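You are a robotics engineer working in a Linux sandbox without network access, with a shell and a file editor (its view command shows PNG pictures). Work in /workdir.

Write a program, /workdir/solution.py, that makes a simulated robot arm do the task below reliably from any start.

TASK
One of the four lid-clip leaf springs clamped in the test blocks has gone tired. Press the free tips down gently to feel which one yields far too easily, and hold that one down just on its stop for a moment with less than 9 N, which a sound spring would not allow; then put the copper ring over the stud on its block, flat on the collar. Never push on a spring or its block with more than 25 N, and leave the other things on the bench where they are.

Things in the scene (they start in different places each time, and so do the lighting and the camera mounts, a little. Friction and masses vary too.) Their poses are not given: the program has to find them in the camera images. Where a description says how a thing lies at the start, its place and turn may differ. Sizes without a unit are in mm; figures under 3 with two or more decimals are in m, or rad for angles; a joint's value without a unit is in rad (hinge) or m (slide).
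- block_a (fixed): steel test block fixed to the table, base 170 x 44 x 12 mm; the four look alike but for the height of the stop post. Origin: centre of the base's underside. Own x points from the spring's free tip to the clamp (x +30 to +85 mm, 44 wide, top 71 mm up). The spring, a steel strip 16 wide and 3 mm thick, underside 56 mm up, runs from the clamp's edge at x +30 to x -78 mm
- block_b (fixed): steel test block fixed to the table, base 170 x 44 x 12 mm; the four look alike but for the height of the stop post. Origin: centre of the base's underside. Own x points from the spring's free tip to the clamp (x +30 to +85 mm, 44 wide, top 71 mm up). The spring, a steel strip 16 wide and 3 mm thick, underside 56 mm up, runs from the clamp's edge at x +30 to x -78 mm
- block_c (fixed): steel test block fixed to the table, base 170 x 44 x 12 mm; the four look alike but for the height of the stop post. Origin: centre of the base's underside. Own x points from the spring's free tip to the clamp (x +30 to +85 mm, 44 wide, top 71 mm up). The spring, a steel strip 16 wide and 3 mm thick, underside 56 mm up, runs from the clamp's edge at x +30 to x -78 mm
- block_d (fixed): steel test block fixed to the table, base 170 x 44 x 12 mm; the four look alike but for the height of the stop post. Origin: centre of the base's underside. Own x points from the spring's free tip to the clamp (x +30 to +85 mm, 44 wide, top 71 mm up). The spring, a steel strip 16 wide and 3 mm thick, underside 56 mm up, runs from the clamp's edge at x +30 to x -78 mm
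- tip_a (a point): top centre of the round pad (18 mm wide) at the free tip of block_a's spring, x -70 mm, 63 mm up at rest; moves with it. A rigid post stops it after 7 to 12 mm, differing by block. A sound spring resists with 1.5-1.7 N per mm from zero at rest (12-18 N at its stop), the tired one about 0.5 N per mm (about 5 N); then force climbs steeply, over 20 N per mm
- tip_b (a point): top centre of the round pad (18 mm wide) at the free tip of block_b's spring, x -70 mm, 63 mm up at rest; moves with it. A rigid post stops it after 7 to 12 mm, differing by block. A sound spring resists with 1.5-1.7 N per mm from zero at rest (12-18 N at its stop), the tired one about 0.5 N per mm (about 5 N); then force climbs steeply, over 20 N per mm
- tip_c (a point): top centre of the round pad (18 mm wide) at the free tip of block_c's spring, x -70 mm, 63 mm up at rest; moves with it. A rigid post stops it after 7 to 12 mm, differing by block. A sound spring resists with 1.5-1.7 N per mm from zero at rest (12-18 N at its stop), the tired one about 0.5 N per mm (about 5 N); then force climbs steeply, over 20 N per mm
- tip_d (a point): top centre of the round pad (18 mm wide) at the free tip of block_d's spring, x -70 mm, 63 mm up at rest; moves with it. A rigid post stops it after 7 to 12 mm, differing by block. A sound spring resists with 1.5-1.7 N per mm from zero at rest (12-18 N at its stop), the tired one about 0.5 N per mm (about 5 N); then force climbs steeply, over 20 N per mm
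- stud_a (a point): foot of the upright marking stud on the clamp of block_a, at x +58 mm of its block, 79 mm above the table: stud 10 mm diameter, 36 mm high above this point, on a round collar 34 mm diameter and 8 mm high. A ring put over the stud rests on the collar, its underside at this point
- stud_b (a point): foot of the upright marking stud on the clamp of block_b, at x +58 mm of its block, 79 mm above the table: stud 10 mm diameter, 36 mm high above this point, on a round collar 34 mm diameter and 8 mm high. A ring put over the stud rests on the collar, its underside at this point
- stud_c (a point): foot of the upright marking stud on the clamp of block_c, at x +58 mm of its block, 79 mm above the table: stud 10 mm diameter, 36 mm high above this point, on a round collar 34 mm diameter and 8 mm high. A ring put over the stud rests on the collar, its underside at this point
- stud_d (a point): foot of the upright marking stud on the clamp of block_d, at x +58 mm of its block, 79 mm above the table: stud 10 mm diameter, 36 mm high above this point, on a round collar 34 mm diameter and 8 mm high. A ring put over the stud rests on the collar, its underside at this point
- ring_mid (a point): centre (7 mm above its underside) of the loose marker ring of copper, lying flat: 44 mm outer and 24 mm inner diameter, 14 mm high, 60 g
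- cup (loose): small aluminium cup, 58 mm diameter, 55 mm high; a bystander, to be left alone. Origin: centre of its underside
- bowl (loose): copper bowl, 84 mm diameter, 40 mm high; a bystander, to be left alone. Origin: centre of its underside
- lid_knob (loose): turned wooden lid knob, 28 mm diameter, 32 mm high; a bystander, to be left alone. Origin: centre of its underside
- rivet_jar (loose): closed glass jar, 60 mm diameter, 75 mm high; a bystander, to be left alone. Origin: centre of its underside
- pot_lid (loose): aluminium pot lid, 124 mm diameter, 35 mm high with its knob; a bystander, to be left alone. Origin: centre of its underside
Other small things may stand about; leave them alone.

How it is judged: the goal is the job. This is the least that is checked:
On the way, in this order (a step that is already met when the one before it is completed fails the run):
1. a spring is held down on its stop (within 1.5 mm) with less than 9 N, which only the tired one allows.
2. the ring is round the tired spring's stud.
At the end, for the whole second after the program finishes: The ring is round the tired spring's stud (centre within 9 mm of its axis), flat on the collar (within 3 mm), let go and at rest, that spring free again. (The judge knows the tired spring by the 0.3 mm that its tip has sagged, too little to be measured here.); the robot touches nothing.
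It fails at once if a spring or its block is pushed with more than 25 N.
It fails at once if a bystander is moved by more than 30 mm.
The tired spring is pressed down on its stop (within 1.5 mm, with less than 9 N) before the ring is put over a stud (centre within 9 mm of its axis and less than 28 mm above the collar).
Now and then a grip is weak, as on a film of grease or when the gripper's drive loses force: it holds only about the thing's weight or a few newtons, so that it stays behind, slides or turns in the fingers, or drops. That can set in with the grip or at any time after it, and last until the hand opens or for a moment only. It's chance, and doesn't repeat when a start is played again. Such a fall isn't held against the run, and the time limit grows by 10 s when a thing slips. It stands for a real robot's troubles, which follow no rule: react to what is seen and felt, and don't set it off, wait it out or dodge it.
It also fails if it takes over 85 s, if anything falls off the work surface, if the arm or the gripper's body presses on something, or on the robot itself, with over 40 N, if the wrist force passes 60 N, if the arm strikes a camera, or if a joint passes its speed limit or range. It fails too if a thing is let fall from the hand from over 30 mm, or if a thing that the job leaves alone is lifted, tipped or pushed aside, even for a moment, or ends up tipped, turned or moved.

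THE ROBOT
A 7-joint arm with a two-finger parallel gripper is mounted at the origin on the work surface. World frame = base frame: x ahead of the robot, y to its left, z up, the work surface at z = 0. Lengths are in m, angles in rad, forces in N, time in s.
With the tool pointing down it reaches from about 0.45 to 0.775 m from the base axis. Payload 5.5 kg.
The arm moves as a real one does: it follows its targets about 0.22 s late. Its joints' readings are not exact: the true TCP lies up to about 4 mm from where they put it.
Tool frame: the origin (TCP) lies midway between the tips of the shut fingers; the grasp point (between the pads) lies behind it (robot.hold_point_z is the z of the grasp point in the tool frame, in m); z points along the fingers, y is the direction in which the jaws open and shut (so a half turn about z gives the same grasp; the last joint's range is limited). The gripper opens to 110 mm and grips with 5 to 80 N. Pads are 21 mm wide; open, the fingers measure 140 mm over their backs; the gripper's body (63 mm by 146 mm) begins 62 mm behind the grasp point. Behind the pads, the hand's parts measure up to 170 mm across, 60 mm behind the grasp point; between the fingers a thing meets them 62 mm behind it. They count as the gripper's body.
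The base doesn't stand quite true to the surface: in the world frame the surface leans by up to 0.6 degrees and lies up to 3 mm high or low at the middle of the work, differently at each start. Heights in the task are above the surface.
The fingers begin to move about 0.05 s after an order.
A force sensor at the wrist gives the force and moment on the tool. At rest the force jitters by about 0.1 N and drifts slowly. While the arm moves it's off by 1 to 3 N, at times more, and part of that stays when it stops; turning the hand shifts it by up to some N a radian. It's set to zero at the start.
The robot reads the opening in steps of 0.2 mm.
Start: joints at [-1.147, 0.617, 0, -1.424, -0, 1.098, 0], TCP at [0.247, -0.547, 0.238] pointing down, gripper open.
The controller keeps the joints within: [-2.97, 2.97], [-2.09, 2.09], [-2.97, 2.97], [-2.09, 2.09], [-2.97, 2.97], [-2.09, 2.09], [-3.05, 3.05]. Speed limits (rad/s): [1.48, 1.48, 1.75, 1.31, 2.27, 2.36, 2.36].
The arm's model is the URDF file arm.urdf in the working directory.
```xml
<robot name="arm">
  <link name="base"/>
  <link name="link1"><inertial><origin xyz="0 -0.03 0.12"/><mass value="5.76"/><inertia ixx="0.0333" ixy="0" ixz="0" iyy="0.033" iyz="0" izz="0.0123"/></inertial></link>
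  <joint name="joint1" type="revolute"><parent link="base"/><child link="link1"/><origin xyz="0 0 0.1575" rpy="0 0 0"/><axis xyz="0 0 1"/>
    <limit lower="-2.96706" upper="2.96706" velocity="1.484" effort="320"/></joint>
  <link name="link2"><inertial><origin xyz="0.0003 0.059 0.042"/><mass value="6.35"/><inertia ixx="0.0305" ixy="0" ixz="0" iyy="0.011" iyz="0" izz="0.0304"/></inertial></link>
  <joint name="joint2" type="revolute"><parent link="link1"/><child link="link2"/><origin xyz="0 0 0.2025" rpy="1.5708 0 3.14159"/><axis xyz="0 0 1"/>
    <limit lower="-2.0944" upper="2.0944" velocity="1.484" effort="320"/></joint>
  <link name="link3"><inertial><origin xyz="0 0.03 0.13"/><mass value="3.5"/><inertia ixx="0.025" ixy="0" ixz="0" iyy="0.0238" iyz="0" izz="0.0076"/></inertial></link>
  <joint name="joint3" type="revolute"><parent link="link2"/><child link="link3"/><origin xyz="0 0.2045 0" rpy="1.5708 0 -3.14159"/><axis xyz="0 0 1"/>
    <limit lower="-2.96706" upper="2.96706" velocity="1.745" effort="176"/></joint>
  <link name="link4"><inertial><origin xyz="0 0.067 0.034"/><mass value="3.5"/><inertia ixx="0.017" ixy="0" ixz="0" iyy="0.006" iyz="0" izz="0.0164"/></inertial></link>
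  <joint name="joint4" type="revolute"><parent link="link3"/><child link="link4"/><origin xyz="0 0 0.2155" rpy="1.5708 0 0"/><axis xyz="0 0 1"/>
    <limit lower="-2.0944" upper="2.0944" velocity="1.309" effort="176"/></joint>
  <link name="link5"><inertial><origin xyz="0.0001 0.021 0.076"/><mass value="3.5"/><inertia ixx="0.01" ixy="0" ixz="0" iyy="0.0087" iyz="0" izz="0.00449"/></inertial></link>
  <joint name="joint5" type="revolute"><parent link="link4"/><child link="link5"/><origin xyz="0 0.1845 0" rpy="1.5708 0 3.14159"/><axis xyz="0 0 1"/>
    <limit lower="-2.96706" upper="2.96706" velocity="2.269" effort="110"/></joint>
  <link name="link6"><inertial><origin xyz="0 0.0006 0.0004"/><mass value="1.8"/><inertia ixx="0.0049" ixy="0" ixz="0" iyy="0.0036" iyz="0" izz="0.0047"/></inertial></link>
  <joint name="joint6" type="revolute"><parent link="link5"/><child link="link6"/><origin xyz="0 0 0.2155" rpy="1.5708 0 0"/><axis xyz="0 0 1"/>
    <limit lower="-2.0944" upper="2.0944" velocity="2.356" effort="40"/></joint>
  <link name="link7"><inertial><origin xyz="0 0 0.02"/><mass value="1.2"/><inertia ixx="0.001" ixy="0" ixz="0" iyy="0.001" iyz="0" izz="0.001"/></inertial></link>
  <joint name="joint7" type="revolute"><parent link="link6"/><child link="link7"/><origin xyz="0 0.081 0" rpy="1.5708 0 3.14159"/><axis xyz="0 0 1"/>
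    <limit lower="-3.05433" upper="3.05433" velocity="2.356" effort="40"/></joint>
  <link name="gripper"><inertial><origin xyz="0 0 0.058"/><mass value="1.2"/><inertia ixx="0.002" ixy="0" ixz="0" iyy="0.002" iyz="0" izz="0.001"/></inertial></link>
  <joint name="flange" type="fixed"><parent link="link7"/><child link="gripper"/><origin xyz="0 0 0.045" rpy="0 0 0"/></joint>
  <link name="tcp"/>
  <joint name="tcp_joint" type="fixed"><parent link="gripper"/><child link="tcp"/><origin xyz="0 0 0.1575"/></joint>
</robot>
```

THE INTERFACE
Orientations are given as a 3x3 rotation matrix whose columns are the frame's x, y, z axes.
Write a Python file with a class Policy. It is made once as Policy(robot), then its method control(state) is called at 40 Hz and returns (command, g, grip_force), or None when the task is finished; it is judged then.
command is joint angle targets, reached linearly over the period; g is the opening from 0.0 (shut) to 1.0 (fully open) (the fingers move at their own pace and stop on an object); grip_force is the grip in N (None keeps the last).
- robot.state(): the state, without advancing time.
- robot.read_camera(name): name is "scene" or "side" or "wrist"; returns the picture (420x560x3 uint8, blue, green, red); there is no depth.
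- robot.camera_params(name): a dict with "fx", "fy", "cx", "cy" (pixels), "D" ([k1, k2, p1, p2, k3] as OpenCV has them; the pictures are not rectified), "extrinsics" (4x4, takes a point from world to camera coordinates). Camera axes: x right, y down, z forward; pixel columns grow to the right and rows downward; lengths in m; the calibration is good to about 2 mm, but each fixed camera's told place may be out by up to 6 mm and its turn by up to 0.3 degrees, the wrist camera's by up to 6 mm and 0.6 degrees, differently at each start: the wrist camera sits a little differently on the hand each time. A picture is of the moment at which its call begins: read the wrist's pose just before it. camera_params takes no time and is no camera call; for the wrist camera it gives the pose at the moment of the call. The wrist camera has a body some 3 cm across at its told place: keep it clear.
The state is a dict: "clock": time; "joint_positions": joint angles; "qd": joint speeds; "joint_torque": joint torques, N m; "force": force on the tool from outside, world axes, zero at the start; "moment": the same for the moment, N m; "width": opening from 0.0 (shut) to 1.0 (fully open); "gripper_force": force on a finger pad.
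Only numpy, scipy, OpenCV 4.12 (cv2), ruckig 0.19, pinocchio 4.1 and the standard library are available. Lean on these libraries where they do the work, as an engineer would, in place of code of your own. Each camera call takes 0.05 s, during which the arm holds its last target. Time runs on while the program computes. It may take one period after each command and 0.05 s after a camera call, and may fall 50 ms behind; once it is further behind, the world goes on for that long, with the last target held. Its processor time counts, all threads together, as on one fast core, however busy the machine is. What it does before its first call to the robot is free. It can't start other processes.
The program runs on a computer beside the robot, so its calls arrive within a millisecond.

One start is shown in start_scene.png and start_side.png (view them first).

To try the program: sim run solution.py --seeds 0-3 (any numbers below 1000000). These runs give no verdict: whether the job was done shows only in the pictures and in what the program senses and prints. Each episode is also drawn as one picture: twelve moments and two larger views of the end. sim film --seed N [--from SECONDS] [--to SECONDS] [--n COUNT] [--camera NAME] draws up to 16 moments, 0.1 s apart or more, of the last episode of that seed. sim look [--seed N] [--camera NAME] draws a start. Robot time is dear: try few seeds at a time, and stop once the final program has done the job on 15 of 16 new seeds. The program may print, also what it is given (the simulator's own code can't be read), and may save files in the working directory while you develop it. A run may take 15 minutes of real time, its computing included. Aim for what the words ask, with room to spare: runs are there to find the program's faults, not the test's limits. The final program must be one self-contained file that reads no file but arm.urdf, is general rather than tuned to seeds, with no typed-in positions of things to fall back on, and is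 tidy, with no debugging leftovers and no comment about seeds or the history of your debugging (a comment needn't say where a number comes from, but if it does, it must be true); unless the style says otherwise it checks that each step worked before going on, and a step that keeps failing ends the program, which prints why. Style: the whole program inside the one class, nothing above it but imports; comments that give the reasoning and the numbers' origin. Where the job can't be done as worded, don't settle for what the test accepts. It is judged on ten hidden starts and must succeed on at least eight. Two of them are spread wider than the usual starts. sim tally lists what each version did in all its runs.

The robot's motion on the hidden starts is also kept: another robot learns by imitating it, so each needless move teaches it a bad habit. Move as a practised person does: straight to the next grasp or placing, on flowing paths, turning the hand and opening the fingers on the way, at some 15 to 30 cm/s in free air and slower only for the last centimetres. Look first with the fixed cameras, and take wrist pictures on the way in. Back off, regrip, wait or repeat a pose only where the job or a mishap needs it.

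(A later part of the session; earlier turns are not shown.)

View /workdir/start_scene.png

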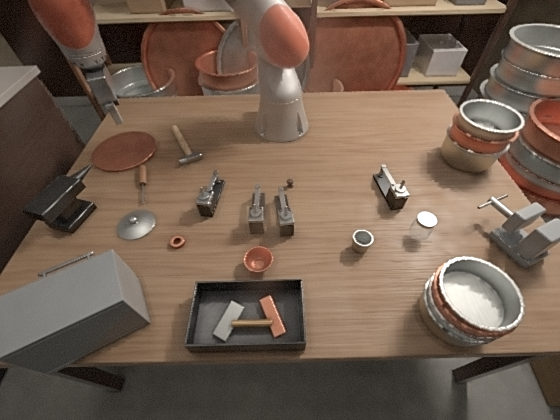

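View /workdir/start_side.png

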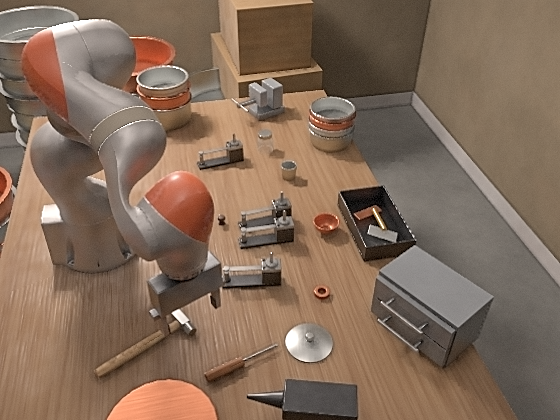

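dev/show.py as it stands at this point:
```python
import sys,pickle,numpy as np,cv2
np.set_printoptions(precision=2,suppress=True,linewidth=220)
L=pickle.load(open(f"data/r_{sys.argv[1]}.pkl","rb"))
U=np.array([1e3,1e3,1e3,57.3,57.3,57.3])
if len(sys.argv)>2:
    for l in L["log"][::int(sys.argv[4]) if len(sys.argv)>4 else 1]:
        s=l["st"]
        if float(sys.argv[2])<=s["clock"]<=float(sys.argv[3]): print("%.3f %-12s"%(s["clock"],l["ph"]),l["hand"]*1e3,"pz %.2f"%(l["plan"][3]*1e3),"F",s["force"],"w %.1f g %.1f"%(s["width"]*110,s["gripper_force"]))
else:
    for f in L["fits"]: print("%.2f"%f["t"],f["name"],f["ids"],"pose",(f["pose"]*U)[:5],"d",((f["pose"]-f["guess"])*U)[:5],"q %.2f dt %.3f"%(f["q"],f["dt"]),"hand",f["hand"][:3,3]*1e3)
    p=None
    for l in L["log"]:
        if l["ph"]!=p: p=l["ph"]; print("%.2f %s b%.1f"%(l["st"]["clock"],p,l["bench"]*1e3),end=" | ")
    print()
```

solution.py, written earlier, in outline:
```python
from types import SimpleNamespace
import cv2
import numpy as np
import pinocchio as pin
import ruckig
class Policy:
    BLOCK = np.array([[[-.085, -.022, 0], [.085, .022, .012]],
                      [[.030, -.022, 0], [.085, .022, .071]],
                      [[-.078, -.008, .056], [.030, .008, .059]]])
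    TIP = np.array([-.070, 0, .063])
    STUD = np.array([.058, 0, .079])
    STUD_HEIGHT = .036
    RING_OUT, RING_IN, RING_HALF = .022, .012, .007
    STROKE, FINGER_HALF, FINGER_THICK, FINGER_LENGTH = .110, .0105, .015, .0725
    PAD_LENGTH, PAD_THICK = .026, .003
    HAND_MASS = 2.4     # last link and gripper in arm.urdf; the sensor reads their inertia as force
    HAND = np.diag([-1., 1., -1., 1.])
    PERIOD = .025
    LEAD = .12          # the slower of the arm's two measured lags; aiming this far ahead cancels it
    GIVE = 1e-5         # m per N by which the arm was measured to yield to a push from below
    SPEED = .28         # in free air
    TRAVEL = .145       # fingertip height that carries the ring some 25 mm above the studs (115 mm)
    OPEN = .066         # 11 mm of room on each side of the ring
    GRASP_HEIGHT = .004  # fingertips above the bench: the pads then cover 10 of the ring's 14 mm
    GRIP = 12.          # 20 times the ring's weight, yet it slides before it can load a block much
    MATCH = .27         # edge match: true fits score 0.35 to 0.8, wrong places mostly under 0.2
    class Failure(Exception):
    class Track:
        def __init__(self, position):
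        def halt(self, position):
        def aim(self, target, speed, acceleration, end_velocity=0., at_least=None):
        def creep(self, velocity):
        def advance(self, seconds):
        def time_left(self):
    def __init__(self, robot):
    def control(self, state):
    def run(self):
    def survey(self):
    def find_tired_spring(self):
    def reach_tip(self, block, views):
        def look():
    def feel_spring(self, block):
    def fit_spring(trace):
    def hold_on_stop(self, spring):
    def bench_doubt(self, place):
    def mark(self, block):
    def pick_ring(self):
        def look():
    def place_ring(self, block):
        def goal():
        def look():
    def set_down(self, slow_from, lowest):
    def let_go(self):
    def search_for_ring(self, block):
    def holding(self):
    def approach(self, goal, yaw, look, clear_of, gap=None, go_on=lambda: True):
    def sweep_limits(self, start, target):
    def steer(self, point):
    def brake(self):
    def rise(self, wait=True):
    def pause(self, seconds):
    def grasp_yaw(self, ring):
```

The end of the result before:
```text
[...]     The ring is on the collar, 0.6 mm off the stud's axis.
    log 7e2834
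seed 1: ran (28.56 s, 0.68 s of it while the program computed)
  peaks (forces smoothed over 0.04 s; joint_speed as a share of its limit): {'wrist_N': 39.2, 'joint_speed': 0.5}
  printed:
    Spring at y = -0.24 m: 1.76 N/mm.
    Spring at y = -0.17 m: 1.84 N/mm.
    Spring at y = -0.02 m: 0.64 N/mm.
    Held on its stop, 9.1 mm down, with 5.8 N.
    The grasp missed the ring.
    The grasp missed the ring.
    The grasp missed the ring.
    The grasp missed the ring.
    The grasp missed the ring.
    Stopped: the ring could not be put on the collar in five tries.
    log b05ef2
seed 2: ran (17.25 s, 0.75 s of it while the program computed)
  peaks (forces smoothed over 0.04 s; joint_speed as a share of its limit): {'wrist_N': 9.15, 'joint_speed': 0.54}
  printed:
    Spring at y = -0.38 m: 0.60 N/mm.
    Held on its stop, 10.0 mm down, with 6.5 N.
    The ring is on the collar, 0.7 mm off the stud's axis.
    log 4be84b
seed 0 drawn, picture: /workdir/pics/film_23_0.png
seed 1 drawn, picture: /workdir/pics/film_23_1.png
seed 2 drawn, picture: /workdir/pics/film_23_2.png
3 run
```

```bash
cd /workdir; python3 dev/show.py b05ef2 | cut -c1-1500 | head -14; python3 dev/show.py b05ef2 14.6 16.8 2| cut -c1-100; python3 dev/show.py 7e2834;  python3 dev/show.py 7e2834 16.8 19.2 | cut -c1-100
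```

View /workdir/pics/film_23_1.png

```text
1.74 block_edges [3] pose [ 483.97 -242.45   -0.59   -1.97    0.  ] d [-4.22 -0.65 -0.59 -0.35  0.  ] q 0.49 dt 0.151 hand [ 360.58 -346.41  161.26]
1.99 block_edges [3, 4] pose [ 483.87 -242.45   -1.55   -2.12    0.  ] d [-0.1  -0.01 -0.95 -0.15  0.  ] q 0.38 dt 0.156 hand [ 390.26 -290.69  146.19]
4.47 block_edges [5] pose [ 632.11 -173.16    0.9    -1.72    0.  ] d [0. 0. 0. 0. 0.] q 0.00 dt 0.000 hand [ 453.19 -223.29  143.13]
4.72 block_edges [6] pose [ 627.79 -174.8    -3.61   -3.09    0.  ] d [-4.32 -1.64 -4.52 -1.37  0.  ] q 0.55 dt 0.020 hand [ 513.82 -195.35  146.05]
7.02 block_edges [7] pose [560.98 -15.4   -4.56   1.2    0.  ] d [-3.29  1.69 -4.55  0.71  0.  ] q 0.48 dt 0.123 hand [ 540.42 -125.46  143.83]
7.32 block_edges [7, 8] pose [560.85 -16.48  -3.84   1.22   0.  ] d [-0.13 -1.08  0.72  0.02  0.  ] q 0.43 dt 0.040 hand [513.45 -63.78 145.11]
11.97 block_edges [7, 8] pose [562.01 -17.33  -0.12   1.04   0.  ] d [ 1.16 -0.85  0.   -0.18  0.  ] q 0.44 dt 0.027 hand [513.45 -63.78 145.11]
12.99 ring_edges [9] pose [623.43 196.79   3.4    0.     0.  ] d [-1.78  2.18 -3.48  0.    0.  ] q 0.55 dt 0.008 hand [562.86  92.8  145.03]
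13.24 ring_edges [9, 10] pose [623.26 197.     2.51   0.     0.  ] d [-0.17  0.21 -0.9   0.    0.  ] q 0.54 dt 0.016 hand [596.21 147.43 145.  ]
13.84 ring_edges [9, 10, 11] pose [623.13 196.25   1.92   0.     0.  ] d [-0.13 -0.75 -0.59  0.    0.  ] q 0.48 dt 0.028 hand [624.13 197.22  81.67]
15.47 ring_edges [12] pose [620.   -16.27  85.88   0.     0.  ] d [0. 0. 0. 0. 0.] q 0.00 dt 0.000 hand [624.12 196.55 126.57]
15.92 ring_edges [15] pose [620.   -16.27  85.88   0.     0.  ] d [0. 0. 0. 0. 0.] q 0.00 dt 0.004 hand [623.14 196.25 144.94]
15.92 ring_edges [15] pose [624.14 196.4    7.     0.     0.  ] d [-1.86 -1.6   0.    0.    0.  ] q 0.53 dt 0.008 hand [623.14 196.25 144.94]
15.92 ring_edges [15] pose [734. -51.   7.   0.   0.] d [0. 0. 0. 0. 0.] q 0.00 dt 0.000 hand [623.14 196.25 144.94]
14.617 pick_ring    [623.12 196.25  -0.13] pz -1.08 F [ 2.13  5.44 -0.67] w 65.9 g 0.0
14.667 pick_ring    [623.1  196.24  -0.65] pz -1.08 F [-1.56  4.77 12.74] w 65.9 g 5.9
14.717 rise         [623.24 195.65  -0.7 ] pz -1.06 F [ 1.21 -5.72 12.39] w 57.0 g 6.1
14.767 rise         [623.44 195.88  -0.68] pz -0.41 F [ 2.23 15.14  9.13] w 52.0 g 4.4
14.817 rise         [623.46 196.76  -0.56] pz 2.04 F [ 2.85 10.76  5.16] w 61.0 g 2.6
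14.867 rise         [623.2  196.52  -0.17] pz 7.29 F [ 1.82  4.92 -1.53] w 64.2 g 0.0
14.917 rise         [622.98 196.25   1.71] pz 15.54 F [ 1.74  5.34 -2.27] w 65.4 g 0.0
14.967 rise         [622.9  196.19   6.  ] pz 26.68 F [ 1.92  4.63 -2.41] w 65.7 g 0.0
15.017 rise         [622.93 196.2   13.04] pz 39.81 F [ 1.92  4.34 -2.65] w 65.9 g 0.0
15.067 rise         [623.09 196.25  22.83] pz 53.75 F [ 2.2   4.94 -1.74] w 65.9 g 0.0
15.117 rise         [623.34 196.32  34.76] pz 67.75 F [ 1.55  4.99 -1.41] w 65.9 g 0.0
15.167 rise         [623.61 196.41  47.94] pz 81.75 F [ 2.09  4.81 -0.8 ] w 65.9 g 0.0
15.217 rise         [623.82 196.46  61.65] pz 95.75 F [ 1.63  5.04 -1.04] w 65.9 g 0.0
15.267 rise         [623.96 196.51  75.54] pz 109.50 F [ 1.66  6.05 -0.1 ] w 65.9 g 0.0
15.317 rise         [624.04 196.53  89.48] pz 121.97 F [ 2.34  5.52 -0.8 ] w 65.9 g 0.0
15.367 rise         [624.1  196.56 103.17] pz 131.98 F [2.56 4.44 1.12] w 65.9 g 0.0
15.417 rise         [624.14 196.57 115.85] pz 139.00 F [2.69 4.63 2.6 ] w 65.9 g 0.0
15.467 rise         [624.12 196.55 126.57] pz 144.62 F [1.8  4.69 2.19] w 65.9 g 0.0
15.567 rise         [623.86 196.47 140.28] pz 144.88 F [1.75 5.16 1.65] w 65.9 g 0.0
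15.617 pause        [623.72 196.43 143.48] pz 144.88 F [1.81 4.92 1.7 ] w 65.9 g 0.0
15.667 pause        [623.55 196.37 144.73] pz 144.88 F [1.8  5.03 0.48] w 65.9 g 0.0
15.717 pause        [623.38 196.33 145.08] pz 144.88 F [ 2.    5.12 -0.02] w 65.9 g 0.0
15.767 pause        [623.27 196.3  145.14] pz 144.88 F [ 1.95  5.26 -0.15] w 65.9 g 0.0
15.817 pause        [623.22 196.27 145.11] pz 144.88 F [ 1.95  5.14 -0.3 ] w 65.9 g 0.0
15.867 pause        [623.18 196.27 145.06] pz 144.88 F [ 1.78  5.01 -0.22] w 65.9 g 0.0
15.917 approach     [623.17 196.26 145.01] pz 144.88 F [ 1.84  5.32 -0.2 ] w 65.9 g 0.0
16.117 approach     [623.14 196.25 144.9 ] pz 144.88 F [ 1.64  5.14 -0.26] w 65.9 g 0.0
16.167 approach     [623.17 196.22 144.9 ] pz 144.88 F [ 1.65  5.27 -0.06] w 65.9 g 0.0
16.267 approach     [623.43 196.08 144.88] pz 144.88 F [ 1.64  5.4  -0.1 ] w 65.9 g 0.0
16.317 approach     [623.56 196.   144.88] pz 144.88 F [ 2.04  5.47 -0.03] w 65.9 g 0.0
16.367 approach     [623.63 195.89 144.88] pz 144.88 F [ 1.81  4.85 -0.08] w 65.9 g 0.0
16.417 approach     [623.69 195.76 144.88] pz 144.88 F [ 1.98  4.89 -0.08] w 65.9 g 0.0
16.517 pick_ring    [623.78 195.5  144.88] pz 144.85 F [ 1.75  4.86 -0.08] w 65.9 g 0.0
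16.567 pick_ring    [623.82 195.37 144.88] pz 144.31 F [ 1.98  4.94 -0.18] w 65.9 g 0.0
16.617 pick_ring    [623.69 195.19 144.81] pz 142.27 F [2.22 5.12 0.54] w 65.9 g 0.0
16.667 pick_ring    [623.52 194.97 144.28] pz 137.90 F [1.84 4.64 1.25] w 65.9 g 0.0
16.717 pick_ring    [623.38 194.75 142.57] pz 131.02 F [1.83 4.81 1.98] w 65.9 g 0.0
16.767 pick_ring    [623.3  194.58 138.97] pz 121.65 F [2.08 4.4  2.21] w 65.9 g 0.0
2.21 block_edges [3] pose [ 459.64 -189.94   -1.96  -15.63    0.  ] d [ 3.28 -2.78 -1.96 -0.3   0.  ] q 0.68 dt 0.260 hand [ 349.23 -279.19  158.62]
2.46 block_edges [3, 4] pose [ 459.38 -191.63   -0.13  -15.74    0.  ] d [-0.26 -1.68  1.83 -0.11  0.  ] q 0.47 dt 0.330 hand [ 372.14 -220.41  145.94]
4.76 block_edges [5] pose [ 587.37 -118.23    1.79    4.27    0.  ] d [0. 0. 0. 0. 0.] q 0.00 dt 0.012 hand [ 411.47 -166.24  134.84]
5.01 block_edges [6] pose [ 593.91 -121.73    0.65    4.27    0.  ] d [ 6.55 -3.5  -1.13 -0.01  0.  ] q 0.57 dt 0.024 hand [ 468.37 -144.51  147.09]
7.16 block_edges [7] pose [579.2    5.89   1.93 -12.23   0.  ] d [ 6.3  -4.94  0.06  0.35  0.  ] q 0.63 dt 0.192 hand [519.61 -91.13 143.34]
7.41 block_edges [7, 8] pose [579.27   5.67   2.1  -12.23   0.  ] d [ 0.07 -0.22  0.17 -0.    0.  ] q 0.48 dt 0.044 hand [514.47 -30.91 146.96]
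12.63 block_edges [7, 8] pose [579.32   5.63   2.19 -12.24   0.  ] d [ 0.05 -0.04  0.   -0.01  0.  ] q 0.48 dt 0.021 hand [514.47 -30.91 146.96]
13.53 ring_edges [9] pose [620.17 203.74   6.37   0.     0.  ] d [ 6.83 -5.63 -2.82  0.    0.  ] q 0.63 dt 0.012 hand [558.6  105.07 147.27]
13.78 ring_edges [9, 10] pose [620.24 203.52   6.39   0.     0.  ] d [ 0.06 -0.22  0.02  0.    0.  ] q 0.66 dt 0.024 hand [591.02 159.83 147.35]
14.36 ring_edges [9, 10, 11] pose [620.27 202.63   8.02   0.     0.  ] d [ 0.03 -0.89  1.63  0.    0.  ] q 0.53 dt 0.026 hand [621.08 203.72  90.83]
16.21 ring_edges [12] pose [627.45 112.46 149.26 -16.15   3.22] d [-0.68 -0.17 -0.94  0.    3.22] q 0.54 dt 0.020 hand [628.14 112.62 147.21]
16.21 block_edges [12] pose [579.47   5.89   2.19 -12.37   0.  ] d [ 0.14  0.26  0.   -0.13  0.  ] q 0.63 dt 0.016 hand [628.14 112.62 147.21]
16.46 ring_edges [13] pose [632.03  48.94 150.24 -16.16   1.02] d [ 0.2  -0.23  0.98  0.    1.02] q 0.48 dt 0.188 hand [632.51  49.34 147.2 ]
16.46 block_edges [12, 13] pose [578.92   5.9    2.19 -12.52   0.  ] d [-0.55  0.01  0.   -0.15  0.  ] q 0.45 dt 0.020 hand [632.51  49.34 147.2 ]
19.03 ring_edges [14] pose [636.17  -6.67  86.67   0.     0.  ] d [ 0.63  0.   -1.52  0.    0.  ] q 0.46 dt 0.008 hand [636.52  -6.28 129.73]
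0.00 approach b0.0 | 2.53 feel_spring b0.0 | 4.16 approach b1.8 | 5.08 feel_spring b1.8 | 6.48 approach b1.9 | 7.48 feel_spring b1.9 | 8.91 hold_on_stop b2.2 | 12.63 approach b2.2 | 13.86 pick_ring b2.2 | 15.16 approach b2.2 | 16.53 place_ring b2.2 | 16.56 set_down b2.2 | 18.43 let_go b2.2 | 18.56 rise b2.2 | 19.18  b2.2 | 
16.808 set_down     [636.18  -4.77 143.62] pz 133.27 F [-6.09 -2.29  0.63] w 44.0 g 12.0
16.833 set_down     [636.23  -5.26 142.03] pz 129.98 F [-6.07 -1.86  0.77] w 44.0 g 12.0
16.858 set_down     [636.26  -5.57 140.08] pz 126.47 F [-5.94 -1.98  0.88] w 44.0 g 12.0
16.883 set_down     [636.29  -5.79 137.78] pz 122.81 F [-5.59 -2.07  0.97] w 44.0 g 12.0
16.908 set_down     [636.31  -5.93 135.15] pz 119.07 F [-5.87 -1.95  0.35] w 44.0 g 12.0
16.933 set_down     [636.32  -6.03 132.2 ] pz 115.32 F [-5.83 -2.13  0.02] w 44.0 g 12.0
16.958 set_down     [636.33  -6.11 129.  ] pz 111.62 F [-6.62 -2.05 -0.05] w 44.0 g 12.0
16.983 set_down     [636.33  -6.15 125.6 ] pz 108.04 F [-5.87 -1.47  0.13] w 44.0 g 12.0
17.008 set_down     [636.33  -6.19 122.07] pz 104.66 F [-6.1  -2.19 -0.09] w 44.0 g 12.0
17.033 set_down     [636.31  -6.21 118.47] pz 101.55 F [-6.48 -1.46  0.29] w 44.0 g 12.0
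17.058 set_down     [636.29  -6.23 114.86] pz 98.78 F [-5.92 -1.79 -0.65] w 44.0 g 12.0
17.083 set_down     [636.27  -6.24 111.34] pz 96.39 F [-6.22 -1.73 -0.23] w 44.0 g 12.0
17.108 set_down     [636.25  -6.25 107.95] pz 94.37 F [-6.27 -1.27 -0.57] w 44.0 g 12.0
17.133 set_down     [636.2   -6.25 104.74] pz 92.72 F [-6.36 -1.31 -1.05] w 44.0 g 12.0
17.158 set_down     [636.15  -6.26 101.8 ] pz 91.45 F [-6.52 -1.08 -1.62] w 44.0 g 12.0
17.183 set_down     [636.11  -6.26  99.18] pz 90.55 F [-6.56 -1.13 -2.28] w 44.0 g 12.0
17.208 set_down     [636.06  -6.26  96.88] pz 89.94 F [-6.24 -1.49 -2.38] w 44.0 g 12.0
17.233 set_down     [636.02  -6.27  94.93] pz 89.55 F [-6.21 -1.88 -1.98] w 44.0 g 12.0
17.258 set_down     [635.98  -6.27  93.33] pz 89.32 F [-6.36 -1.69 -2.14] w 44.0 g 12.0
17.283 set_down     [635.96  -6.27  92.08] pz 89.16 F [-6.21 -1.42 -1.99] w 44.0 g 12.0
17.308 set_down     [635.94  -6.26  91.13] pz 89.01 F [-6.7  -1.49 -1.89] w 44.0 g 12.0
17.333 set_down     [635.94  -6.26  90.43] pz 88.86 F [-6.29 -1.57 -1.71] w 44.0 g 12.0
17.358 set_down     [635.94  -6.27  89.93] pz 88.71 F [-6.46 -1.78 -1.38] w 44.0 g 12.0
17.383 set_down     [635.95  -6.27  89.56] pz 88.56 F [-6.12 -1.83 -1.17] w 44.0 g 12.0
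17.408 set_down     [635.97  -6.27  89.28] pz 88.41 F [-6.12 -1.76 -1.18] w 44.0 g 12.0
17.433 set_down     [635.98  -6.27  89.04] pz 88.26 F [-6.3  -1.85 -1.12] w 44.0 g 12.0
17.458 set_down     [635.99  -6.27  88.85] pz 88.11 F [-6.42 -1.82 -0.97] w 44.0 g 12.0
17.483 set_down     [635.99  -6.27  88.67] pz 87.96 F [-6.36 -1.9  -1.16] w 44.0 g 12.0
17.508 set_down     [636.    -6.27  88.5 ] pz 87.81 F [-6.35 -2.15 -1.1 ] w 44.0 g 12.0
17.533 set_down     [636.    -6.27  88.34] pz 87.66 F [-6.37 -1.91 -1.33] w 44.0 g 12.0
17.558 set_down     [636.01  -6.27  88.19] pz 87.51 F [-6.58 -1.94 -1.27] w 44.0 g 12.0
17.583 set_down     [636.    -6.27  88.04] pz 87.36 F [-6.51 -1.83 -1.12] w 44.0 g 12.0
17.608 set_down     [636.    -6.27  87.89] pz 87.21 F [-6.61 -1.56 -1.14] w 44.0 g 12.0
17.633 set_down     [636.    -6.27  87.74] pz 87.06 F [-6.49 -1.66 -1.36] w 44.0 g 12.0
17.658 set_down     [636.    -6.27  87.59] pz 86.91 F [-6.67 -1.72 -1.19] w 44.0 g 12.0
17.683 set_down     [636.    -6.27  87.44] pz 86.76 F [-6.8  -1.69 -1.16] w 44.0 g 12.0
17.708 set_down     [636.    -6.27  87.3 ] pz 86.61 F [-6.78 -1.77 -1.14] w 44.0 g 12.0
17.733 set_down     [636.    -6.27  87.15] pz 86.46 F [-6.65 -1.53 -1.21] w 44.0 g 12.0
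17.758 set_down     [636.    -6.27  87.  ] pz 86.31 F [-6.73 -1.55 -1.04] w 44.0 g 12.0
17.783 set_down     [636.    -6.27  86.85] pz 86.16 F [-6.63 -1.55 -0.98] w 44.0 g 12.0
17.808 set_down     [636.    -6.27  86.7 ] pz 86.01 F [-6.62 -1.44 -1.  ] w 44.0 g 12.0
17.833 set_down     [636.    -6.27  86.56] pz 85.86 F [-6.67 -1.33 -1.01] w 44.0 g 12.0
17.858 set_down     [635.99  -6.28  86.4 ] pz 85.71 F [-6.5  -1.22 -1.16] w 44.0 g 12.0
17.883 set_down     [636.    -6.27  86.26] pz 85.56 F [-6.57 -1.35 -1.04] w 44.0 g 12.0
17.908 set_down     [636.    -6.27  86.11] pz 85.41 F [-6.52 -1.32 -1.13] w 44.0 g 12.0
17.933 set_down     [636.    -6.27  85.96] pz 85.26 F [-6.39 -1.32 -0.8 ] w 44.0 g 12.0
17.958 set_down     [636.    -6.27  85.81] pz 85.11 F [-6.42 -1.38 -0.87] w 44.0 g 12.0
17.983 set_down     [635.99  -6.27  85.66] pz 84.96 F [-6.52 -1.37 -0.88] w 44.0 g 12.0
18.008 set_down     [636.    -6.27  85.51] pz 84.81 F [-6.38 -1.44 -0.71] w 44.0 g 12.0
18.033 set_down     [636.    -6.27  85.36] pz 84.66 F [-6.23 -1.48 -0.61] w 44.0 g 12.0
18.058 set_down     [636.    -6.28  85.21] pz 84.51 F [-6.2  -1.45 -0.82] w 44.0 g 12.0
18.083 set_down     [636.    -6.27  85.06] pz 84.36 F [-6.11 -1.31 -0.82] w 44.0 g 12.0
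18.108 set_down     [636.    -6.27  84.91] pz 84.21 F [-6.23 -1.35 -0.74] w 44.0 g 12.0
18.133 set_down     [636.    -6.27  84.76] pz 84.06 F [-6.27 -1.33 -0.64] w 44.0 g 12.0
18.158 set_down     [636.    -6.28  84.61] pz 83.91 F [-6.21 -1.38 -0.78] w 44.0 g 12.0
18.183 set_down     [636.    -6.27  84.46] pz 83.76 F [-6.21 -1.51 -0.96] w 44.0 g 12.0
18.208 set_down     [636.    -6.27  84.32] pz 83.61 F [-6.56 -1.44 -0.9 ] w 44.0 g 12.0
18.233 set_down     [636.    -6.27  84.16] pz 83.46 F [-6.41 -1.73 -0.86] w 44.0 g 12.0
18.258 set_down     [636.    -6.27  84.01] pz 83.31 F [-6.37 -1.56 -0.73] w 44.0 g 12.0
18.283 set_down     [636.    -6.27  83.86] pz 83.16 F [-6.05 -1.51 -0.96] w 44.0 g 12.0
18.308 set_down     [636.    -6.27  83.71] pz 83.01 F [-6.27 -1.71 -0.66] w 44.0 g 12.0
18.333 set_down     [636.    -6.27  83.56] pz 82.86 F [-6.09 -1.79 -0.82] w 44.0 g 12.0
18.358 set_down     [636.    -6.28  83.41] pz 82.71 F [-6.28 -1.65 -0.66] w 44.0 g 12.0
18.383 set_down     [636.    -6.27  83.27] pz 82.56 F [-6.03 -1.43 -0.64] w 44.0 g 12.0
18.408 set_down     [636.    -6.27  83.11] pz 82.41 F [-6.25 -1.72 -0.65] w 44.0 g 12.0
18.433 let_go       [636.    -6.27  82.96] pz 82.96 F [-6.72 -1.49  2.62] w 44.0 g 12.0
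18.458 let_go       [636.02  -6.27  82.88] pz 82.96 F [-7.93 -1.66  7.27] w 44.0 g 12.0
18.483 let_go       [636.06  -6.27  82.83] pz 82.96 F [-8.49 -1.75  9.92] w 44.0 g 12.0
18.508 let_go       [636.09  -6.27  82.74] pz 82.96 F [-6.86 -1.61 -0.41] w 47.0 g 0.0
18.533 let_go       [636.05  -6.27  82.63] pz 82.96 F [-6.28 -1.7   0.03] w 52.9 g 0.0
18.558 rise         [636.03  -6.28  82.59] pz 82.99 F [-6.43 -1.71  0.04] w 58.3 g 0.0
18.583 rise         [636.01  -6.28  82.6 ] pz 83.16 F [-6.22 -1.73  0.09] w 61.5 g 0.0
18.608 rise         [636.    -6.27  82.63] pz 83.64 F [-6.37 -1.76  0.1 ] w 63.3 g 0.0
18.633 rise         [636.    -6.27  82.69] pz 84.56 F [-6.15 -1.67 -0.32] w 64.4 g 0.0
18.658 rise         [636.    -6.27  82.79] pz 86.09 F [-6.1  -1.59 -0.54] w 65.0 g 0.0
18.683 rise         [635.98  -6.27  83.03] pz 88.34 F [-6.41 -1.45 -0.7 ] w 65.4 g 0.0
18.708 rise         [635.95  -6.27  83.49] pz 91.34 F [-6.25 -1.47 -1.19] w 65.7 g 0.0
18.733 rise         [635.91  -6.27  84.31] pz 95.07 F [-6.44 -1.37 -1.79] w 65.7 g 0.0
18.758 rise         [635.86  -6.26  85.6 ] pz 99.41 F [-6.37 -1.41 -2.06] w 65.9 g 0.0
18.783 rise         [635.83  -6.27  87.47] pz 104.22 F [-6.3  -1.16 -2.06] w 65.9 g 0.0
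18.808 rise         [635.82  -6.26  89.96] pz 109.34 F [-5.96 -0.65 -2.4 ] w 65.9 g 0.0
18.833 rise         [635.84  -6.26  93.09] pz 114.62 F [-6.54 -0.59 -2.36] w 65.9 g 0.0
18.858 rise         [635.89  -6.26  96.8 ] pz 119.92 F [-6.16 -0.79 -2.25] w 65.9 g 0.0
18.883 rise         [635.97  -6.27 101.01] pz 125.07 F [-5.84 -1.08 -1.62] w 65.9 g 0.0
18.908 rise         [636.07  -6.27 105.61] pz 129.95 F [-5.74 -1.64 -1.27] w 65.9 g 0.0
18.933 rise         [636.17  -6.27 110.47] pz 134.38 F [-6.05 -0.97 -1.19] w 65.9 g 0.0
18.958 rise         [636.28  -6.27 115.45] pz 138.23 F [-5.99 -1.22 -0.11] w 65.9 g 0.0
18.983 rise         [636.37  -6.28 120.41] pz 141.36 F [-6.27 -1.61 -0.02] w 65.9 g 0.0
19.008 rise         [636.45  -6.28 125.22] pz 143.73 F [-6.55 -1.85  0.54] w 65.9 g 0.0
19.033 rise         [636.52  -6.28 129.73] pz 146.94 F [-6.38 -1.36  1.66] w 65.9 g 0.0
19.108 rise         [636.6   -6.29 140.24] pz 147.15 F [-6.39 -1.42  2.03] w 65.9 g 0.0
19.133 rise         [636.56  -6.29 142.66] pz 147.19 F [-6.57 -1.69  1.71] w 65.9 g 0.0
19.158 rise         [636.53  -6.29 144.51] pz 147.19 F [-6.68 -1.43  2.58] w 65.9 g 0.0
19.183              [636.5   -6.28 145.78] pz 147.19 F [-6.81 -1.37  1.89] w 65.9 g 0.0
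```

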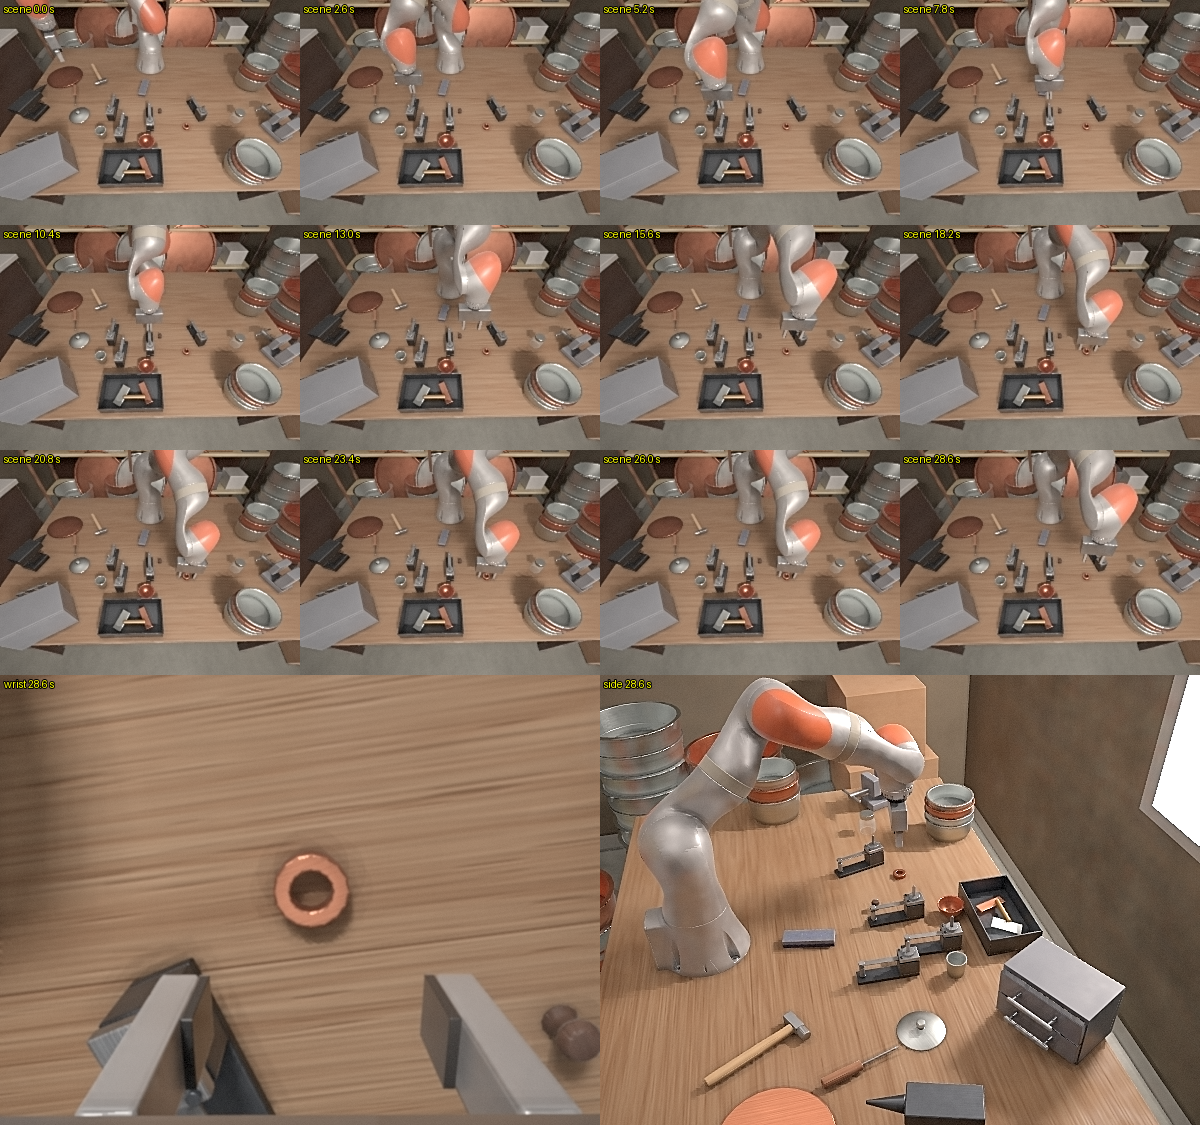

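```bash
cd /workdir; python3 dev/show.py 4be84b | cut -c1-1500; cat > dev/t4.py <<'E'
import sys,pickle,numpy as np,cv2
sys.path.insert(0,"."); from solution import Policy
np.set_printoptions(precision=1,suppress=True,linewidth=220)
P=Policy.__new__(Policy); ims=[]
Ls={h:pickle.load(open(f"data/r_{h}.pkl","rb")) for h in ("7e2834","b05ef2","4be84b")}
def mk(ro,ri,rb):
    def e(eye):
        up=np.array([0,0,.007]); outer,inner=P.circle(-up*.9,rb,48),P.circle(-up*.9,.012,24)
        facing=((eye-outer[:,:3])[:,:2]*outer[:,:2]).sum(1)>0
        at=inner[:,:2]+(eye[:2]-inner[:,:2])*2*up[2]/(eye[2]+up[2]); th=np.linalg.norm(at,axis=1)<.012
        return np.vstack([P.circle(up,ro,48),P.circle(up,ri,32),outer[facing],inner[th]])
    return e
for h,L in Ls.items():
    F=[f for f in L["fits"] if f["name"]=="ring_edges" and f["q"]>.35][:6]
    V=[P.make_view(L["views"][f["ids"][-1]]["im"],L["views"][f["ids"][-1]]["p"],L["views"][f["ids"][-1]]["E"],.045) for f in F]
    print(h,[int(f["hand"][2,3]*1e3) for f in F])
    for r in ((.022,.012,.022),(.0217,.012,.0217),(.0214,.012,.0217),(.0214,.0118,.0217),(.0214,.0122,.0217),(.0211,.0122,.0217)):
        R=[P.fit([v],mk(*r),f["pose"],(.006,.006,.012,0,0,0)) for f,v in zip(F,V)]
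        print("  ",r,np.array([x[0][2] for x in R])*1e3,np.array([x[1] for x in R])*100)
    row=[]
    for f,v in list(zip(F,V))[2:4]:
        c=P.project(v,f["pose"][:3]).astype(int); row.append(cv2.resize(cv2.getRectSubPix(v.image,(170,170),(int(c[0]),int(c[1]))),None,fx=3.3,fy=3.3,interpolation=cv2.INTER_CUBIC))
    ims.append(np.vstack(row))
cv2.imwrite("pics/a.png",np.hstack(ims))
E
python3 dev/t4.py
```

View /workdir/pics/a.png

```text
1.45 block_edges [3] pose [ 380.47 -381.85   -4.43  -11.94    0.  ] d [-8.17 -8.52 -4.43 -0.21  0.  ] q 0.58 dt 0.260 hand [ 278.75 -470.27  189.52]
1.70 block_edges [3, 4] pose [ 381.32 -382.2    -4.38  -12.09    0.  ] d [ 0.86 -0.35  0.05 -0.15  0.  ] q 0.51 dt 0.346 hand [ 300.36 -412.33  154.18]
8.07 block_edges [3, 4] pose [ 381.28 -382.61   -2.9   -12.07    0.  ] d [-0.05 -0.41  0.    0.02  0.  ] q 0.49 dt 0.012 hand [ 300.36 -412.33  154.18]
9.70 ring_edges [5] pose [ 678.59 -191.51    1.54    0.      0.  ] d [ -3.03 -10.54  -2.56   0.     0.  ] q 0.62 dt 0.012 hand [ 575.27 -236.66  142.23]
9.95 ring_edges [5, 6] pose [ 678.1  -191.8     2.67    0.      0.  ] d [-0.48 -0.29  1.13  0.    0.  ] q 0.59 dt 0.020 hand [ 631.32 -208.93  142.21]
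10.53 ring_edges [5, 6, 7] pose [ 677.27 -191.76    2.94    0.      0.  ] d [-0.83  0.04  0.27  0.    0.  ] q 0.55 dt 0.016 hand [ 678.86 -192.07   85.76]
12.75 ring_edges [8] pose [ 528.03 -319.43  144.99   -9.87    1.12] d [-0.98 -0.15 -0.15  0.    1.12] q 0.56 dt 0.020 hand [ 529.01 -319.28  142.14]
12.75 block_edges [8] pose [ 380.66 -382.77   -2.9   -12.11    0.  ] d [-0.62 -0.17  0.   -0.03  0.  ] q 0.58 dt 0.008 hand [ 529.01 -319.28  142.14]
13.00 ring_edges [9] pose [ 479.35 -360.21  144.57   -9.87    1.04] d [-0.19  0.01 -0.39  0.    1.04] q 0.52 dt 0.012 hand [ 480.52 -360.07  142.11]
13.00 block_edges [8, 9] pose [ 380.54 -382.92   -2.9   -11.94    0.  ] d [-0.11 -0.15  0.    0.17  0.  ] q 0.58 dt 0.012 hand [ 480.52 -360.07  142.11]
15.80 ring_edges [10] pose [ 437.99 -394.97   82.43    0.      0.  ] d [ 0.7  -0.06 -0.67  0.    0.  ] q 0.36 dt 0.008 hand [ 438.86 -395.14  124.12]
0.00 approach b0.0 | 1.77 feel_spring b0.0 | 3.85 hold_on_stop b-2.9 | 8.07 approach b-2.9 | 10.03 pick_ring b-2.9 | 11.32 approach b-2.9 | 13.07 place_ring b-2.9 | 13.10 set_down b-2.9 | 15.20 let_go b-2.9 | 15.32 rise b-2.9 | 15.95  b-2.9 | 
7e2834 [147, 147, 90, 147, 147, 129]
   (0.022, 0.012, 0.022) [  4.3   3.7   6.1 149.1 150.3  85.3] [62.8 67.8 55.5 50.4 44.6 42.9]
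   (0.0217, 0.012, 0.0217) [  6.1   5.4   7.4 149.8 150.2  85.9] [65.  70.8 58.5 54.8 50.9 49.9]
   (0.0214, 0.012, 0.0217) [  8.1   7.9   9.3 150.2 151.   87.2] [67.4 71.1 60.9 59.8 54.8 50.9]
   (0.0214, 0.0118, 0.0217) [  8.2   7.9   9.6 150.2 151.3  87.3] [65.5 69.5 57.9 57.  49.7 48.9]
   (0.0214, 0.0122, 0.0217) [  7.9   7.5   8.5 150.  150.5  87.4] [68.9 72.3 62.6 61.1 58.4 50.4]
   (0.0211, 0.0122, 0.0217) [  9.5   9.4   9.5 150.7 151.3  88.1] [69.7 72.6 63.1 62.9 59.4 49.6]
b05ef2 [145, 145, 81, 144, 144, 144]
   (0.022, 0.012, 0.022) [ 0.7 -1.7  0.7  2.9  1.4  0.3] [56.1 56.4 50.8 54.2 57.2 56.1]
   (0.0217, 0.012, 0.0217) [ 2.2 -0.2  2.   3.6  2.9  2.1] [58.4 63.1 54.1 60.1 60.3 58.7]
   (0.0214, 0.012, 0.0217) [4.2 2.7 4.2 5.9 4.4 3.5] [58.9 63.8 55.3 59.5 62.4 62.3]
   (0.0214, 0.0118, 0.0217) [4.8 1.8 4.7 6.6 5.2 4.2] [57.5 63.6 53.3 57.1 59.8 58.7]
   (0.0214, 0.0122, 0.0217) [3.4 2.9 3.4 5.1 3.6 2.8] [59.7 63.9 57.9 61.4 63.8 64.9]
   (0.0211, 0.0122, 0.0217) [5.2 4.8 5.1 6.7 5.7 4.4] [59.3 65.5 60.  64.9 65.3 66.9]
4be84b [142, 142, 85, 142, 142, 124]
   (0.022, 0.012, 0.022) [ -0.4  -0.2  -0.4 144.7 144.4  75.6] [63.7 60.2 55.9 47.  43.3 42.3]
   (0.0217, 0.012, 0.0217) [  1.2   1.    1.4 144.6 144.8  81. ] [66.2 62.3 57.9 57.1 50.5 42.8]
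   (0.0214, 0.012, 0.0217) [  2.9   3.3   2.9 145.5 145.5  80. ] [63.9 62.8 58.9 56.9 51.3 47.4]
   (0.0214, 0.0118, 0.0217) [  4.3   4.    3.4 145.6 145.6  79.7] [62.8 62.1 57.1 51.  45.3 44.4]
   (0.0214, 0.0122, 0.0217) [  1.1   2.    2.2 145.2 145.4  80.2] [65.8 63.3 59.6 59.9 54.1 49.3]
   (0.0211, 0.0122, 0.0217) [  2.2   3.6   3.4 145.4 146.1  81.3] [64.1 63.  59.2 58.3 53.2 50. ]
```

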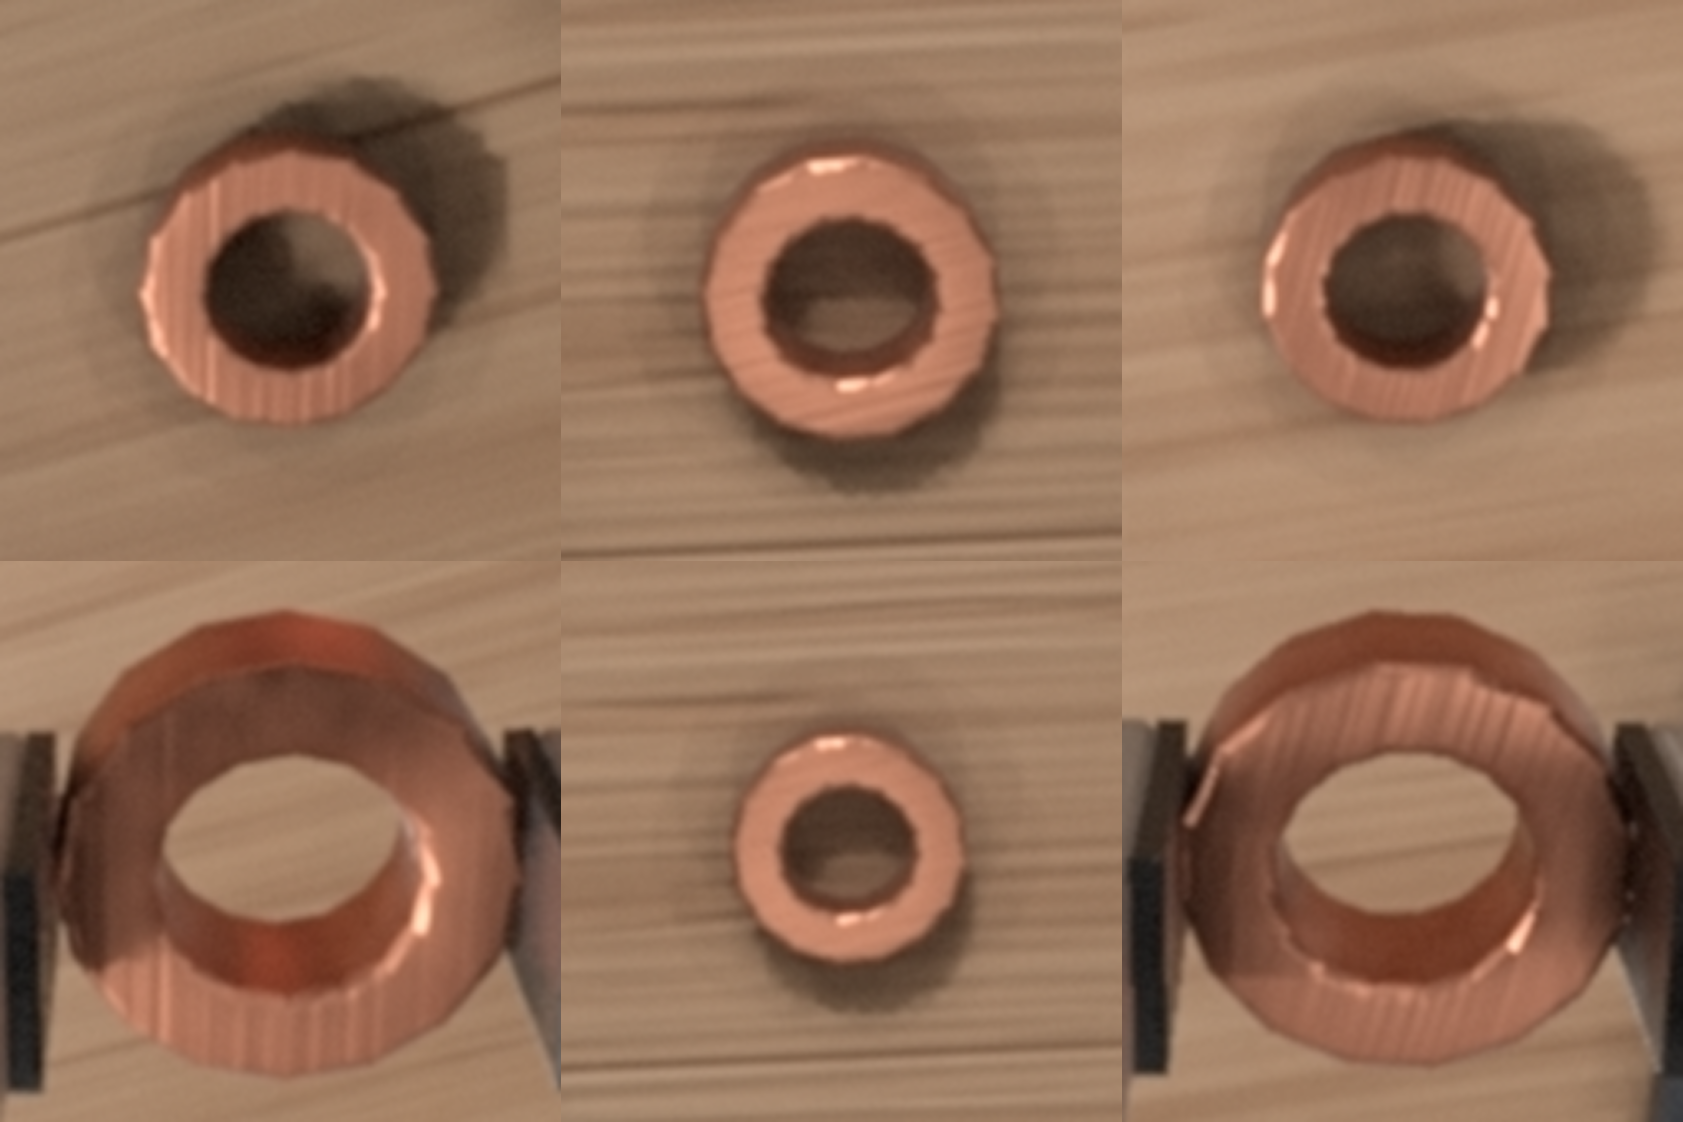

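```bash
cd /workdir; cat > dev/t5.py <<'E'
import sys,pickle,numpy as np,cv2,glob
sys.path.insert(0,"."); from solution import Policy
np.set_printoptions(precision=1,suppress=True,linewidth=220)
P=Policy.__new__(Policy); cases=[]
for fn in glob.glob("data/r_*.pkl"):
    L=pickle.load(open(fn,"rb")); log=L["log"]
    for i in range(1,len(log)):
        if log[i-1]["ph"]=="feel_spring" and log[i]["ph"]!="feel_spring":
            t=log[i]["st"]["clock"]; f=[f for f in L["fits"] if f["t"]<t and f["name"]=="block_edges" and f["q"]>.27][-1]
            cases.append(([P.make_view(L["views"][k]["im"],L["views"][k]["p"],L["views"][k]["E"],.045) for k in f["ids"]],f["pose"],log[i]["bench"]))
            for v in cases[-1][0]: v.clear[272:,262:425]=0; v.clear[365:]=0
def edges(d,ds):
    line,step=P.outline,.005; w=.022-d; l=.085-d
    e=[P.circle(P.TIP,.009-ds,28),P.circle(P.STUD,.017-d,24),line([(.03+d,-w,.071),(l,-w,.071),(l,w,.071),(.03+d,w,.071),(.03+d,-w,.071)],step/1.5),
     line([(-l,-w,0),(l,-w,0),(l,w,0),(-l,w,0),(-l,-w,0)],step),line([(.03,-w,.012),(-l,-w,.012),(-l,w,.012),(.03,w,.012)],step)]
    for s in (-1,1): e+=[line([(-.062,s*(.008-ds),.058),(.03,s*(.008-ds),.058)],step),line([(.03+d,s*w,.012),(.03+d,s*w,.071)],step),line([(l,s*w,0),(l,s*w,.071)],step)]
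    return np.vstack(e)
for d,ds in ((0,0),(.0003,.0001),(.0005,.0002),(.0007,.0002),(.0007,.0004)):
    P.all_block_edges=edges(d,ds); R=[P.fit(v,P.block_edges,np.r_[p[:2],b,p[3:]],(.006,.006,.007,.03,0,0)) for v,p,b in cases]
    e=np.array([r[0][2]-c[2] for r,c in zip(R,cases)])*1e3; print(d,ds,e,"mean %.1f sd %.1f q %.3f"%(e.mean(),e.std(),np.mean([r[1] for r in R])))
E
python3 dev/t5.py; python3 dev/show.py 4be84b 15.0 15.3 | cut -c1-100
```

```text
0 0 [-2.9 -4.5  0.2 -1.9 -5.6 -1.2 -0. ] mean -2.3 sd 2.0 q 0.502
0.0003 0.0001 [-1.7 -3.8 -0.1 -1.4 -3.   0.4 -0.2] mean -1.4 sd 1.4 q 0.530
0.0005 0.0002 [-1.5 -2.5 -2.9 -1.1 -2.   1.5 -0.3] mean -1.3 sd 1.4 q 0.536
0.0007 0.0002 [-1.6 -1.7 -2.5 -1.1 -2.   1.4 -0.4] mean -1.1 sd 1.2 q 0.546
0.0007 0.0004 [-0.9 -0.2 -1.1 -0.8 -2.3  0.5 -0.1] mean -0.7 sd 0.8 q 0.553
15.000 set_down     [ 438.45 -394.76   78.27] pz 77.57 F [-0.02  1.85 -0.69] w 42.8 g 12.0
15.025 set_down     [ 438.44 -394.75   78.12] pz 77.42 F [-0.19  1.68 -0.82] w 42.8 g 12.0
15.050 set_down     [ 438.45 -394.75   77.97] pz 77.27 F [ 0.03  1.86 -0.7 ] w 42.8 g 12.0
15.075 set_down     [ 438.45 -394.76   77.82] pz 77.12 F [-0.1   1.87 -0.7 ] w 42.8 g 12.0
15.100 set_down     [ 438.45 -394.75   77.67] pz 76.97 F [-0.41  2.07 -0.64] w 42.8 g 12.0
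15.125 set_down     [ 438.44 -394.76   77.52] pz 76.82 F [-0.23  1.88 -0.64] w 42.8 g 12.0
15.150 set_down     [ 438.44 -394.75   77.37] pz 76.67 F [-0.3   1.88 -0.53] w 42.8 g 12.0
15.175 set_down     [ 438.45 -394.75   77.22] pz 76.52 F [-0.4   1.93 -0.84] w 42.8 g 12.0
15.200 let_go       [ 438.45 -394.76   77.08] pz 77.08 F [-1.1   2.61  5.57] w 42.8 g 12.0
15.225 let_go       [ 438.48 -394.78   77.02] pz 77.08 F [-1.8   3.12 10.44] w 42.8 g 12.0
15.250 let_go       [ 438.52 -394.82   76.98] pz 77.08 F [-2.2   3.44 13.4 ] w 42.8 g 12.0
15.275 let_go       [ 438.54 -394.84   76.88] pz 77.08 F [-0.93  2.23 -0.69] w 45.9 g 0.0
15.300 let_go       [ 438.5  -394.81   76.76] pz 77.08 F [-0.29  1.94 -0.27] w 52.0 g 0.0
```

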